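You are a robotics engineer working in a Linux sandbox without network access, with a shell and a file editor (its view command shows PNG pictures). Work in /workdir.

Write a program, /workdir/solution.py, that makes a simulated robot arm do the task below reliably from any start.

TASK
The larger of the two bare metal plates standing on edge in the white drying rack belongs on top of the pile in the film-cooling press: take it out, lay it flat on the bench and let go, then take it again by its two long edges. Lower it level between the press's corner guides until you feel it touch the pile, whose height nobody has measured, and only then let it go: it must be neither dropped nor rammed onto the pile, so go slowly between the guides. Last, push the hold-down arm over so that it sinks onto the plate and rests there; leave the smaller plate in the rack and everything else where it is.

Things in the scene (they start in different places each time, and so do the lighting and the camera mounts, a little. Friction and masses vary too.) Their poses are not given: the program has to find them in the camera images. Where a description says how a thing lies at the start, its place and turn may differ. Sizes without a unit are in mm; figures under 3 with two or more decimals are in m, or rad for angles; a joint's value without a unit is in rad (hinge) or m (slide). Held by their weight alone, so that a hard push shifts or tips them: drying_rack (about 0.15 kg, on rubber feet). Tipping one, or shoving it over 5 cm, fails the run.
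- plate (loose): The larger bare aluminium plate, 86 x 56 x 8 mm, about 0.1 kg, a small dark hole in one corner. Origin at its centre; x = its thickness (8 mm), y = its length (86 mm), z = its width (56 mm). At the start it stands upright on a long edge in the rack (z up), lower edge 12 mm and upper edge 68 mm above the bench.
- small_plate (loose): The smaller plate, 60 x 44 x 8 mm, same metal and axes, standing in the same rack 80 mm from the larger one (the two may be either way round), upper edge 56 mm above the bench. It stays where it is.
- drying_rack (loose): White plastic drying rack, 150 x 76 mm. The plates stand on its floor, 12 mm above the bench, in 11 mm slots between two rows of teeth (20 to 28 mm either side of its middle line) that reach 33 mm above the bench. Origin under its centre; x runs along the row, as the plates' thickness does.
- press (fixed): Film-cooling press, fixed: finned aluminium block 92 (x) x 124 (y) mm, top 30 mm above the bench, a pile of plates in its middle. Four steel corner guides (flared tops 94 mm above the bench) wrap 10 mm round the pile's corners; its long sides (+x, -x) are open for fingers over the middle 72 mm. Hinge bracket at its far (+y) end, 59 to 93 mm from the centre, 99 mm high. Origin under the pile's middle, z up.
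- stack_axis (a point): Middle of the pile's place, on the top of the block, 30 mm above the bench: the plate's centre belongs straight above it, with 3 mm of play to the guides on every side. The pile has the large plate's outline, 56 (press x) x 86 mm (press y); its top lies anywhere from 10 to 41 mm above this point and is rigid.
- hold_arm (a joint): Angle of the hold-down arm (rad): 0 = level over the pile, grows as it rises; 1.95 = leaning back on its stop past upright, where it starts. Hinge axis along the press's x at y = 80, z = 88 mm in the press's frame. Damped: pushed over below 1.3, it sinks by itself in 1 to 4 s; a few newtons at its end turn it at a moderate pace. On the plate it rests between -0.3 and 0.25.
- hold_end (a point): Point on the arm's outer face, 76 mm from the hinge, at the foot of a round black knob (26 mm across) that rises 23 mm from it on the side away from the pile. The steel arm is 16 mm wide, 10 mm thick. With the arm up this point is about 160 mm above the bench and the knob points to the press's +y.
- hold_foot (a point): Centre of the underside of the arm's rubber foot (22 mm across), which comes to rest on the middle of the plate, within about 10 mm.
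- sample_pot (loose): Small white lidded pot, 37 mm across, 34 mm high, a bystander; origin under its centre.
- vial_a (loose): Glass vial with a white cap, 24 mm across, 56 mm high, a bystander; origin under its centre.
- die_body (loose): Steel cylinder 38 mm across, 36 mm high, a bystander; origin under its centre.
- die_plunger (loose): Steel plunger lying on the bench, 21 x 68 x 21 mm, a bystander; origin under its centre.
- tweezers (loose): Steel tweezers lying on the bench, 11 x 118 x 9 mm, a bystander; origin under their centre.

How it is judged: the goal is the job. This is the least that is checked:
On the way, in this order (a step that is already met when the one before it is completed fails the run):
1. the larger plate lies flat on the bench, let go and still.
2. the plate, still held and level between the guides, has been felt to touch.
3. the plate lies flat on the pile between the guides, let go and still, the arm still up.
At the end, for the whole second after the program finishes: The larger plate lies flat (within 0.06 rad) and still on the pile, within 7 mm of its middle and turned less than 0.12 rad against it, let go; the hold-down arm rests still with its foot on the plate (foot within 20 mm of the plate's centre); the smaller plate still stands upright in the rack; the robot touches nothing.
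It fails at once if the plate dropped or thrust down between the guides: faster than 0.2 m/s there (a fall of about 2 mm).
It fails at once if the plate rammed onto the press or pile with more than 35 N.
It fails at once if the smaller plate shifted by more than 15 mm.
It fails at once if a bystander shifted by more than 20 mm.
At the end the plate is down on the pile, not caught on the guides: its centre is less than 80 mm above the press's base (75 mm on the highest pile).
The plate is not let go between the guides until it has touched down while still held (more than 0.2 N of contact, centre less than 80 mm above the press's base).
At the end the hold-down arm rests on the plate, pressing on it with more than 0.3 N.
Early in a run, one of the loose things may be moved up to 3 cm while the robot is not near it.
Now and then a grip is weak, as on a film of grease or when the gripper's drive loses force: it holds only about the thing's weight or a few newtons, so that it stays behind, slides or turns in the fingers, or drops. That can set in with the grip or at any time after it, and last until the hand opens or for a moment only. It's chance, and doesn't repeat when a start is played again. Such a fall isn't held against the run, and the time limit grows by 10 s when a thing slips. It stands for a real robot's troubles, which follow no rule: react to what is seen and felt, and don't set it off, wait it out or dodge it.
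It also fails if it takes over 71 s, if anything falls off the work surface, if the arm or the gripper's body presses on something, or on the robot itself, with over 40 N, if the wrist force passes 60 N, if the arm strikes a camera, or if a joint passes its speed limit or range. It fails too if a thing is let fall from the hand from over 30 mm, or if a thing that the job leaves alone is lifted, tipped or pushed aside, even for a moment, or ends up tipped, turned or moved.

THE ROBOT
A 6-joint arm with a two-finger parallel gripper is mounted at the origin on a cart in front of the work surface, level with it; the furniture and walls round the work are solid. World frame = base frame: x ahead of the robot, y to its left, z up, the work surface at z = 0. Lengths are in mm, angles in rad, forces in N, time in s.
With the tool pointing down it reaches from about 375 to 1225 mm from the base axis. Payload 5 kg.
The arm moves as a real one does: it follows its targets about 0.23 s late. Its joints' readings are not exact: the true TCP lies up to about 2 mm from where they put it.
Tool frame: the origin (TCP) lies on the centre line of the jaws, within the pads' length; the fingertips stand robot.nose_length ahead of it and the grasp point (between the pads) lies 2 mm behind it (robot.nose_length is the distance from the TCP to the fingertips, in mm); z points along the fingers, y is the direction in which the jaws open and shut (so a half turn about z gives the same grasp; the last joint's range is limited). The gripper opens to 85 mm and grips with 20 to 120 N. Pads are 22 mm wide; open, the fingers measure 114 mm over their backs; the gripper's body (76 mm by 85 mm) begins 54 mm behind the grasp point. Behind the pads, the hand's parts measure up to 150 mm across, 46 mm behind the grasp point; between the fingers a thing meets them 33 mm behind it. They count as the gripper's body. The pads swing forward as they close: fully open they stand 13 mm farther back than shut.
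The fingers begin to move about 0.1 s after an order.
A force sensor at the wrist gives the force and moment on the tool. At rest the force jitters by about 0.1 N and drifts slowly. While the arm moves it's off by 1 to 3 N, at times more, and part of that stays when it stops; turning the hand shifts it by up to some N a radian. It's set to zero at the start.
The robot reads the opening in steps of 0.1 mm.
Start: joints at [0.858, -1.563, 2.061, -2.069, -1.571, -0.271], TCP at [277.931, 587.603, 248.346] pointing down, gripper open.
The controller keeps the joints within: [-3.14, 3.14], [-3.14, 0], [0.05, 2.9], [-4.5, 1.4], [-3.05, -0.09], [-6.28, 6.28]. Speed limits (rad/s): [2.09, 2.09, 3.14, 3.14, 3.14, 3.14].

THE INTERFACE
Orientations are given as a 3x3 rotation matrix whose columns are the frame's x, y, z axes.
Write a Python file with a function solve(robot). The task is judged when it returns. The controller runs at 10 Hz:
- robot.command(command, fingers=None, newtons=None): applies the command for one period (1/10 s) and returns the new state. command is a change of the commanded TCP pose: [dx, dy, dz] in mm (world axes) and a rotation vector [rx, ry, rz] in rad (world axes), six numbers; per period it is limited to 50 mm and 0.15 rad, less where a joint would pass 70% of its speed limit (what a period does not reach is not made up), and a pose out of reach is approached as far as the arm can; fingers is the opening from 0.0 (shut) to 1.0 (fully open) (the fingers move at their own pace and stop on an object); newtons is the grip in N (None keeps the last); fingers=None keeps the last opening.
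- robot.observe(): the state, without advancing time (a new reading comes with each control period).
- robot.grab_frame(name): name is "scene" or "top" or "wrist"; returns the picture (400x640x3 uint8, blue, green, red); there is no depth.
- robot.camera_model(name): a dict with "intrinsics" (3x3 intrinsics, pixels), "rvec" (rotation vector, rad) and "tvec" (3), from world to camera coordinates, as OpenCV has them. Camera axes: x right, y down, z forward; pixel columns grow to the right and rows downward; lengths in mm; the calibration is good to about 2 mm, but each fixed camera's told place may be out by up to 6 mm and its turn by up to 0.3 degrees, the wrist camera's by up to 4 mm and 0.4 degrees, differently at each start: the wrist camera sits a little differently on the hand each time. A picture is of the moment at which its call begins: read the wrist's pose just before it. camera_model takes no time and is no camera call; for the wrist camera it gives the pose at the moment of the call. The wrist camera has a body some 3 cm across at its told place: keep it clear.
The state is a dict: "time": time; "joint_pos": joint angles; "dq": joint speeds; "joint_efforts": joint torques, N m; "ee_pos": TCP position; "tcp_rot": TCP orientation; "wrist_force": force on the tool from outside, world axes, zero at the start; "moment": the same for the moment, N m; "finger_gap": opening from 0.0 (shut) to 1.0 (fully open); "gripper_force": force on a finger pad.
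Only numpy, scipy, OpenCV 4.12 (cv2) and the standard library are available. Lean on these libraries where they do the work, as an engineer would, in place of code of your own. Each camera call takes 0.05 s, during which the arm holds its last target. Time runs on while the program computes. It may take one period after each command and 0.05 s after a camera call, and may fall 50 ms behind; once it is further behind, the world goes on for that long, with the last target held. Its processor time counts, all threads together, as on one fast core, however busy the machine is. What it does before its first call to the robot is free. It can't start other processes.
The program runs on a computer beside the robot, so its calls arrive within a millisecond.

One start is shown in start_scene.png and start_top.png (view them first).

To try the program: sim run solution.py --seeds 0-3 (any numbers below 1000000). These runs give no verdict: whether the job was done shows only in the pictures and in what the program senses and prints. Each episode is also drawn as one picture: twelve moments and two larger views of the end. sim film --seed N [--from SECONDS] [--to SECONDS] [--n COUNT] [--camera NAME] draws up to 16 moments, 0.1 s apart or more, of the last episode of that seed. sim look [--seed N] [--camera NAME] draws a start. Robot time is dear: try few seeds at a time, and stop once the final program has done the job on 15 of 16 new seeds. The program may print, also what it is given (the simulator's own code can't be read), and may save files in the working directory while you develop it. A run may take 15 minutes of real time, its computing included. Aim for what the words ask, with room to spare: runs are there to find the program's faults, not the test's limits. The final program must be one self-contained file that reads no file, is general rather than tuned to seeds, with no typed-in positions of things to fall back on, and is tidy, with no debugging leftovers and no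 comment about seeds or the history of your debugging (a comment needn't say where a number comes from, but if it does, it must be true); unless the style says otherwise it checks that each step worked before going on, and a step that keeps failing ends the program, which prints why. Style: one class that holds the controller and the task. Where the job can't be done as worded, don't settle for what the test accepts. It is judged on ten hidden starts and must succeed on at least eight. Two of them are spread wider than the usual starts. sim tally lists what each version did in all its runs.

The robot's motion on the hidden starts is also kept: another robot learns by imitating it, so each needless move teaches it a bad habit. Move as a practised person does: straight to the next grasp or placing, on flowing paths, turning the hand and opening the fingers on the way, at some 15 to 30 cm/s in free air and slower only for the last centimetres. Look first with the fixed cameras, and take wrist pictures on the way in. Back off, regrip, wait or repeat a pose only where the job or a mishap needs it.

```bash
cd /workdir; ls -la; sim --help; nproc; python3 -c "import cv2,scipy,numpy;print(cv2.__version__,scipy.__version__,numpy.__version__)"
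```

View /workdir/start_scene.png

View /workdir/start_top.png

```text
total 708
drwxr-xr-x  3 agent agent   4096 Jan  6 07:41 .
drwxr-xr-x 23 root  root    4096 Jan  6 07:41 ..
drwxr-xr-x  2 agent agent   4096 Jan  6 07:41 pics
-rw-r--r--  1 agent agent 380788 Jan  1  1970 start_scene.png
-rw-r--r--  1 agent agent 331579 Jan  1  1970 start_top.png
usage: sim [-h] {run,look,film,tally} ...

positional arguments:
  {run,look,film,tally}

options:
  -h, --help            show this help message and exit
4
4.12.0 1.16.1 2.3.5
```

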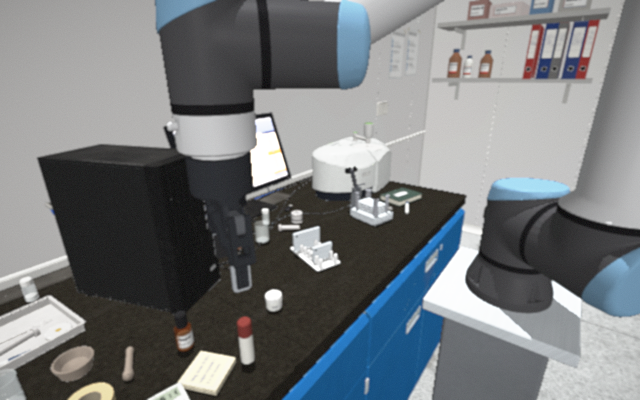

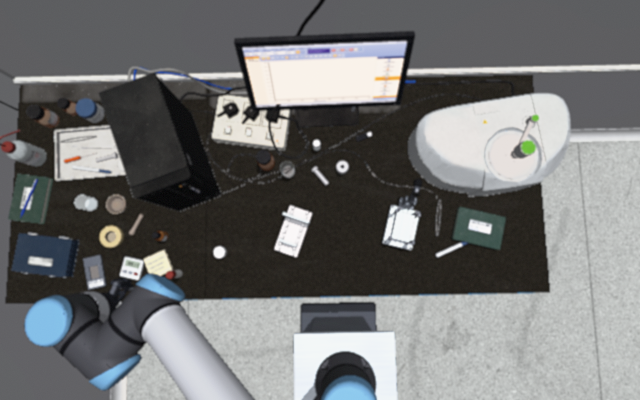

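```bash
cd /workdir; ls pics; for c in run look film tally; do sim $c --help; done; for s in 0 1 2 3; do sim look --seed $s --camera top; done; sim look --seed 0 --camera wrist; ls pics
```

```text
usage: sim run [-h] [--seeds SEEDS] [--film] program

positional arguments:
  program

options:
  -h, --help     show this help message and exit
  --seeds SEEDS
  --film
usage: sim look [-h] [--seed SEED] [--camera CAMERA]

options:
  -h, --help       show this help message and exit
  --seed SEED
  --camera CAMERA
usage: sim film [-h] [--seed SEED] [--from START] [--to STOP] [--n N]
                [--camera CAMERA]

options:
  -h, --help       show this help message and exit
  --seed SEED
  --from START
  --to STOP
  --n N
  --camera CAMERA
usage: sim tally [-h] [program]

positional arguments:
  program

options:
  -h, --help  show this help message and exit
picture: /workdir/pics/look_1.png
picture: /workdir/pics/look_2.png
picture: /workdir/pics/look_3.png
picture: /workdir/pics/look_4.png
picture: /workdir/pics/look_5.png
look_1.png
look_2.png
look_3.png
look_4.png
look_5.png
```

View /workdir/pics/look_1.png

View /workdir/pics/look_2.png

View /workdir/pics/look_3.png

View /workdir/pics/look_4.png

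View /workdir/pics/look_5.png

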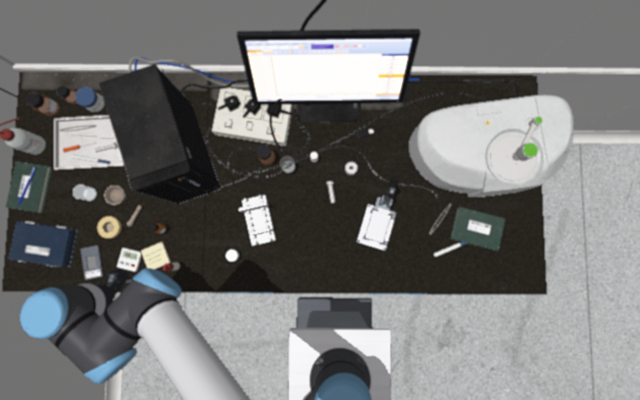

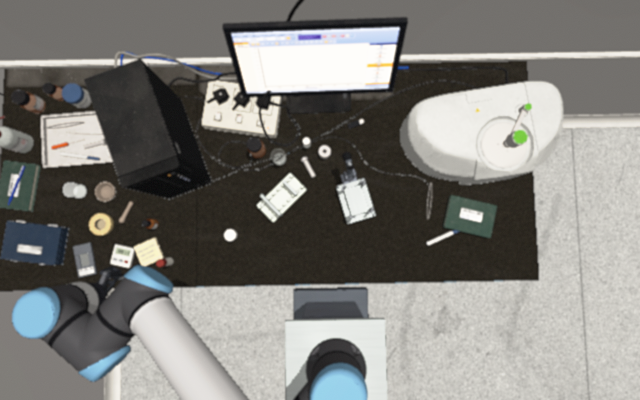

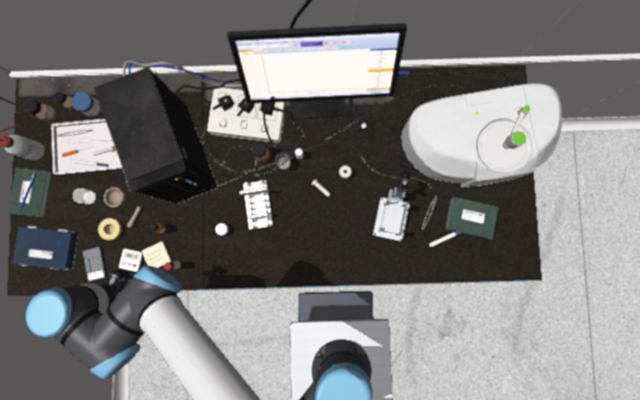

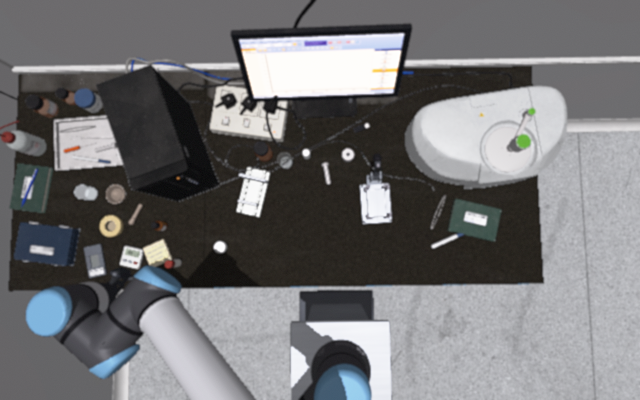

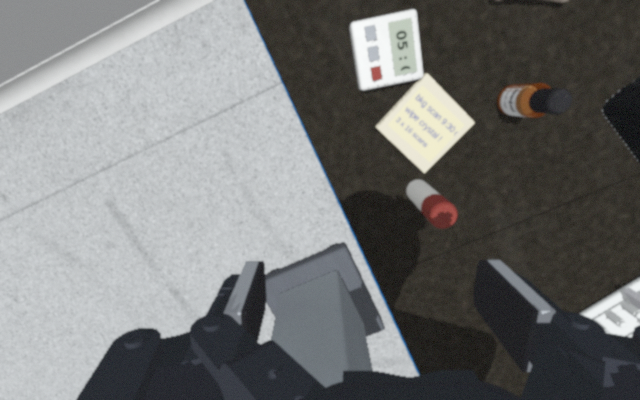

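```bash
cd /workdir; mkdir -p d; cat > probe0.py <<'E'
import numpy as np, cv2, pickle, glob
def solve(robot):
    np.set_printoptions(precision=3,suppress=True)
    s=robot.observe(); print(s, robot.nose_length, [a for a in dir(robot) if a[0]!='_'])
    out={'s':s}
    for n in ('scene','top','wrist'):
        m=robot.camera_model(n); out[n]=(robot.grab_frame(n),m)
        R=cv2.Rodrigues(np.array(m['rvec'],float))[0]; c=-R.T@np.array(m['tvec']).ravel()
        print(n,np.array(m['intrinsics']).ravel(),c,R.T)
        if n=='wrist':
            T=np.array(s['tcp_rot']); print('in tool',T.T@(c-s['ee_pos']),T.T@R.T)
    k=len(glob.glob('d/s_*.pkl'))
    pickle.dump(out,open(f'd/s_{k}.pkl','wb'))
E
sim run probe0.py --seeds 0; ls d
```

```text
seed 0: ran (1.45 s)
  peaks (forces smoothed over 0.04 s; joint_speed as a share of its limit): {'wrist_N': 0.04, 'joint_speed': 0.0}
  printed:
    {'time': 0.0, 'joint_pos': array([ 0.858, -1.563,  2.061, -2.069, -1.571, -0.271]), 'dq': array([ 0.002, -0.001, -0.003, -0.001, -0.002, -0.   ]), 'joint_efforts': array([  0.012, -42.261, -41.456,  -4.124,  -0.007,   0.005]), 'ee_pos': array([277.93 , 587.591, 248.337]), 'tcp_rot': array([[ 0.428,  0.904,  0.   ],
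           [ 0.904, -0.428,  0.   ],
           [ 0.   ,  0.   , -1.   ]]), 'wrist_force': array([0., 0., 0.]), 'moment': array([-0.   , -0.001,  0.   ]), 'gripper_force': 0.0, 'finger_gap': 0.9993676814988289} 17.0 ['Unreachable', 'camera_model', 'command', 'grab_frame', 'nose_length', 'observe']
    scene [337.142   0.    321.205   0.    337.142 199.405   0.      0.      1.   ] [-48.962 817.282 485.932] [[-0.824 -0.182  0.536]
     [-0.566  0.306 -0.766]
     [-0.025 -0.935 -0.355]]
    top [441.317   0.    324.715   0.    441.317 202.244   0.      0.      1.   ] [ 408.344   52.05  1428.147] [[ 0.003 -0.995  0.103]
     [-1.    -0.003 -0.002]
     [ 0.002 -0.103 -0.995]]
    wrist [352.687   0.    319.451   0.    352.687 195.407   0.      0.      1.   ] [291.82  660.395 374.769] [[ 0.904 -0.41  -0.12 ]
     [-0.427 -0.868 -0.253]
     [-0.001  0.28  -0.96 ]]
    in tool [  71.763  -18.567 -126.427] [[ 0.001 -0.96  -0.28 ]
     [ 1.     0.001 -0.001]
     [ 0.001 -0.28   0.96 ]]
1 run
s_0.pkl
```

```bash
cd /workdir; sed -i 's/print(s, robot.nose_length.*$/pass/; s/^        print(n,.*/        print(n,c)/; s/,T.T@R.T)/)/' probe0.py; sim run probe0.py --seeds 1-11 | grep -v peaks; cat > ortho.py <<'E'
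import numpy as np, cv2, pickle
tiles=[]
for k in range(12):
    o=pickle.load(open(f'd/s_{k}.pkl','rb')); im,m=o['top']
    xs=np.arange(900,230,-2.);ys=np.arange(520,-420,-2.)
    P=np.stack(np.broadcast_arrays(xs[:,None],ys[None],15.),-1).reshape(-1,3)
    uv=cv2.projectPoints(P,np.array(m['rvec'],float),np.array(m['tvec'],float),np.array(m['intrinsics'],float),None)[0].reshape(len(xs),len(ys),2).astype('f4')
    tiles.append(cv2.remap(im,uv[...,0],uv[...,1],cv2.INTER_CUBIC))
cv2.imwrite('pics/o.png',np.vstack([np.hstack(tiles[i:i+3]) for i in range(0,12,3)]))
E
python3 ortho.py
```

View /workdir/pics/o.png

```text
seed 1: ran (1.45 s)
  printed:
    scene [-32.791 835.667 488.602]
    top [ 408.121   41.359 1423.664]
    wrist [291.823 660.393 374.766]
    in tool [  71.751  -18.559 -126.417]
seed 2: ran (1.45 s)
  printed:
    scene [-53.627 816.982 494.525]
    top [ 394.392   33.835 1452.533]
    wrist [291.826 660.396 374.762]
    in tool [  71.761  -18.546 -126.422]
seed 3: ran (1.45 s)
  printed:
    scene [-44.074 828.658 498.789]
    top [ 409.643   33.409 1447.45 ]
    wrist [291.822 660.395 374.767]
    in tool [  71.751  -18.555 -126.415]
seed 4: ran (1.45 s)
  printed:
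    scene [-37.586 839.468 510.256]
    top [ 410.311   39.566 1420.261]
    wrist [291.823 660.391 374.766]
    in tool [  71.754  -18.554 -126.425]
seed 5: ran (1.45 s)
  printed:
    scene [-42.059 844.942 487.199]
    top [ 384.73    39.751 1450.27 ]
    wrist [291.825 660.397 374.764]
    in tool [  71.758  -18.553 -126.405]
seed 6: ran (1.45 s)
  printed:
    scene [-31.236 845.155 511.282]
    top [ 392.51    21.027 1451.168]
    wrist [291.822 660.393 374.767]
    in tool [  71.755  -18.572 -126.41 ]
seed 7: ran (1.45 s)
  printed:
    scene [-62.893 823.95  482.886]
    top [ 409.44    50.285 1420.385]
    wrist [291.825 660.388 374.765]
    in tool [  71.745  -18.562 -126.413]
seed 8: ran (1.45 s)
  printed:
    scene [-63.834 836.744 506.087]
    top [ 383.601   46.204 1442.126]
    wrist [291.826 660.395 374.763]
    in tool [  71.749  -18.558 -126.396]
seed 9: ran (1.45 s)
  printed:
    scene [-52.425 849.458 486.506]
    top [ 382.331   34.961 1447.516]
    wrist [291.827 660.397 374.762]
    in tool [  71.775  -18.544 -126.422]
seed 10: ran (1.45 s)
  printed:
    scene [-62.127 838.437 484.811]
    top [ 397.342   36.028 1454.029]
    wrist [291.822 660.395 374.767]
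    in tool [  71.753  -18.559 -126.431]
seed 11: ran (1.45 s)
  printed:
    scene [-61.659 841.02  506.851]
    top [ 385.648   38.273 1421.595]
    wrist [291.828 660.392 374.761]
    in tool [  71.743  -18.546 -126.393]
11 run
```

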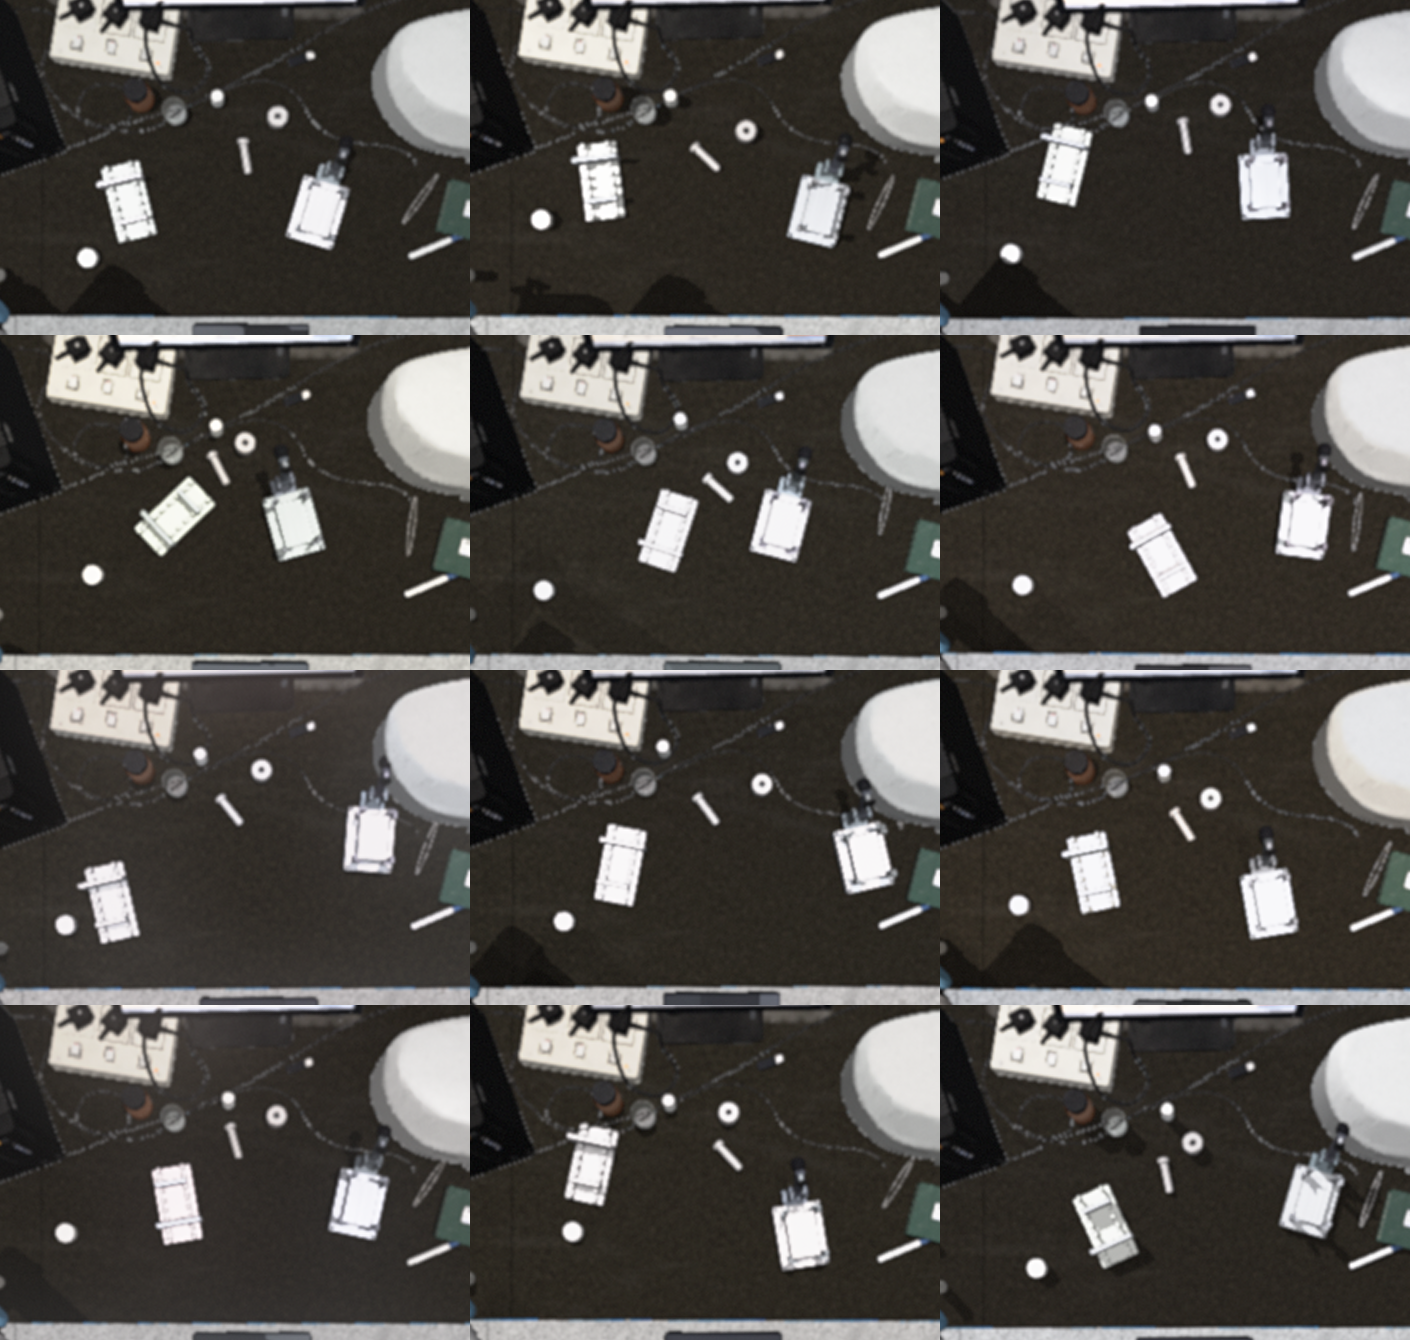

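```bash
cd /workdir; cat > base.py <<'E'
import numpy as np, cv2
from scipy.spatial.transform import Rotation as Rot
def down(yaw):
    c,s=np.cos(yaw),np.sin(yaw)
    return np.array([[c,s,0],[s,-c,0],[0,0,-1.]])
def proj(m,P):
    return cv2.projectPoints(np.asarray(P,float).reshape(-1,3),np.array(m['rvec'],float),np.array(m['tvec'],float),np.array(m['intrinsics'],float),None)[0].reshape(-1,2)
def find(im,m,size,z):
    xs=np.arange(230,900,4.);ys=np.arange(-520,560,4.)
    P=np.stack(np.broadcast_arrays(xs[None],ys[:,None],z),-1)
    uv=proj(m,P).reshape(len(ys),len(xs),2).astype('f4')
    g=cv2.remap(cv2.cvtColor(im,cv2.COLOR_BGR2GRAY),uv[...,0],uv[...,1],cv2.INTER_LINEAR)
    g=np.clip((g.astype('f4')-70)/80,0,1)
    a=np.arange(-28,29)*4.;X,Y=np.meshgrid(a,a);best=(-9,)
    for t in np.arange(-90,90,5.)*np.pi/180:
        d=np.maximum(abs(X*np.cos(t)+Y*np.sin(t))-size[0]/2,abs(-X*np.sin(t)+Y*np.cos(t))-size[1]/2)
        i=(d<0)&(d>-14);o=(d>0)&(d<14);c=d<0
        k=(.5*i/i.sum()+.5*c/c.sum()-o/o.sum()).astype('f4')
        _,v,_,l=cv2.minMaxLoc(cv2.filter2D(g,-1,k))
        if v>best[0]:best=(v,xs[l[0]],ys[l[1]],t)
    return best
class Arm:
    def __init__(s,r):
        s.r=r;s.s=r.observe();s.p=np.array(s.s['ee_pos']);s.R=np.array(s.s['tcp_rot']);s.log=[]
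    def step(s,p,R,**k):
        s.s=s.r.command(np.r_[p-s.p,Rot.from_matrix(R@s.R.T).as_rotvec()],**k);s.p,s.R=p,R;s.log.append((s.p,s.R,s.s))
    def move(s,p,R,T,**k):
        p0,R0=s.p,s.R;w=Rot.from_matrix(R@R0.T).as_rotvec();n=int(T*10)
        for i in range(1,n+1):
            u=i/n;u=u*u*(3-2*u);s.step(p0+(np.array(p)-p0)*u,Rot.from_rotvec(w*u).as_matrix()@R0,**k)
    def wait(s,n,**k):
        for i in range(n):s.step(s.p,s.R,**k)
    def shot(s,n='wrist'):
        st=s.r.observe();m=s.r.camera_model(n);return s.r.grab_frame(n),m,st
E
cat > t.py <<'E'
from base import *
import pickle,time
for k in range(12):
    im,m=pickle.load(open(f'd/s_{k}.pkl','rb'))['top'];t=time.time()
    print(np.round(find(im,m,(150,76),15.),2),np.round(find(im,m,(124,92),30.),2),time.time()-t)
E
python3 t.py
cat base.py > probe1.py; cat >> probe1.py <<'E'
import pickle
def solve(robot):
    a=Arm(robot);sh={}
    sh['top']=a.shot('top');sh['scene']=a.shot('scene')
    im,m,_=sh['top'];r=find(im,m,(150,76),15.);p=find(im,m,(124,92),30.)
    print(r,p)
    R=down(r[3]+np.pi/2)
    a.move([r[1],r[2],200],R,2.2);a.wait(4);sh['r200']=a.shot()
    a.move([r[1],r[2],130],R,.8);a.wait(4);sh['r130']=a.shot()
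    a.move([r[1],r[2],200],R,.8)
    R=down(p[3]+np.pi);c=np.array([p[1],p[2],0])
    a.move(c+[0,0,230]+R[:,0]*40,R,2.5,fingers=56/85);a.wait(4);sh['p230']=a.shot()
    a.move(c+[0,0,170]+R[:,0]*20,R,.8);a.wait(4);sh['p170']=a.shot()
    a.move(c+[0,0,135],R,.8);a.wait(4);sh['p135']=a.shot();sh['scene2']=a.shot('scene')
    a.wait(10,fingers=0.);sh['closed']=a.shot()
    pickle.dump((sh,a.log,r,p),open(f'd/p1_{int(r[1])}_{int(r[2])}.pkl','wb'))
E
sim run probe1.py --seeds 0-2; ls d
```

```text
[8.10e-01 4.98e+02 2.64e+02 2.60e-01] [ 7.60e-01  4.74e+02 -1.12e+02 -2.60e-01] 0.2503230571746826
[7.90e-01 5.38e+02 2.60e+02 9.00e-02] [ 7.60e-01  4.78e+02 -1.72e+02 -2.60e-01] 0.23806309700012207
[ 8.00e-01  5.70e+02  2.72e+02 -2.60e-01] [ 7.30e-01  5.26e+02 -1.24e+02  9.00e-02] 0.20519351959228516
[  0.82 538.   172.    -0.79] [ 7.90e-01  5.22e+02 -6.40e+01  2.60e-01] 0.2173328399658203
[ 8.20e-01  5.10e+02  1.24e+02 -3.50e-01] [ 7.50e-01  5.18e+02 -1.00e+02 -2.60e-01] 0.23018169403076172
[  0.8  458.    76.     0.52] [ 7.30e-01  5.18e+02 -2.04e+02 -1.70e-01] 0.204756498336792
[7.80e-01 4.34e+02 2.96e+02 2.60e-01] [ 7.40e-01  5.58e+02 -2.16e+02 -9.00e-02] 0.21533918380737305
[ 8.0e-01  5.1e+02  2.2e+02 -1.7e-01] [ 7.10e-01  5.22e+02 -2.64e+02  2.60e-01] 0.22758841514587402
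[7.80e-01 4.98e+02 2.16e+02 1.70e-01] [ 7.30e-01  4.30e+02 -1.36e+02  1.70e-01] 0.2236475944519043
[8.00e-01 5.02e+02 1.68e+02 1.70e-01] [ 7.40e-01  5.02e+02 -1.92e+02 -1.70e-01] 0.2156069278717041
[ 7.80e-01  5.82e+02  2.76e+02 -2.60e-01] [ 7.70e-01  4.38e+02 -1.40e+02  1.70e-01] 0.2353191375732422
[8.30e-01 4.58e+02 1.92e+02 4.40e-01] [ 7.60e-01  5.06e+02 -2.16e+02 -2.60e-01] 0.22662782669067383
seed 0: ran (12.82 s, 0.17 s of it while the program computed)
  peaks (forces smoothed over 0.04 s; joint_speed as a share of its limit): {'wrist_N': 0.59, 'joint_speed': 0.35}
  printed:
    (0.8068945407867432, np.float64(498.0), np.float64(264.0), np.float64(0.2617993877991494)) (0.7597829103469849, np.float64(474.0), np.float64(-112.0), np.float64(-0.2617993877991494))
seed 1: ran (12.83 s, 0.18 s of it while the program computed)
  peaks (forces smoothed over 0.04 s; joint_speed as a share of its limit): {'wrist_N': 0.73, 'joint_speed': 0.57}
  printed:
    (0.8228736519813538, np.float64(538.0), np.float64(172.0), np.float64(-0.7853981633974483)) (0.7903028130531311, np.float64(522.0), np.float64(-64.0), np.float64(0.2617993877991494))
seed 2: ran (12.82 s, 0.17 s of it while the program computed)
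  peaks (forces smoothed over 0.04 s; joint_speed as a share of its limit): {'wrist_N': 0.63, 'joint_speed': 0.41}
  printed:
    (0.7910467386245728, np.float64(538.0), np.float64(260.0), np.float64(0.08726646259971647)) (0.7573692202568054, np.float64(478.0), np.float64(-172.0), np.float64(-0.2617993877991494))
seed 0 drawn, picture: /workdir/pics/film_15_0.png
seed 1 drawn, picture: /workdir/pics/film_15_1.png
seed 2 drawn, picture: /workdir/pics/film_15_2.png
3 run
p1_498_264.pkl
p1_538_172.pkl
p1_538_260.pkl
s_0.pkl
s_1.pkl
s_10.pkl
s_11.pkl
s_2.pkl
s_3.pkl
s_4.pkl
s_5.pkl
s_6.pkl
s_7.pkl
s_8.pkl
s_9.pkl
```

```bash
cd /workdir; cat > v.py <<'E'
import pickle,cv2,numpy as np,glob
fs=sorted(glob.glob('d/p1_*'))
S=[pickle.load(open(f,'rb'))[0] for f in fs]
cv2.imwrite('pics/a.png',np.vstack([np.hstack([s[k][0] for k in ('r200','r130')]) for s in S]))
cv2.imwrite('pics/b.png',np.vstack([np.hstack([s[k][0] for k in ('p230','p170','p135')]) for s in S]))
cv2.imwrite('pics/c.png',np.vstack([np.hstack([s[k][0] for k in ('scene2','closed')]) for s in S]))
E
python3 v.py
```

View /workdir/pics/a.png

View /workdir/pics/b.png

View /workdir/pics/c.png

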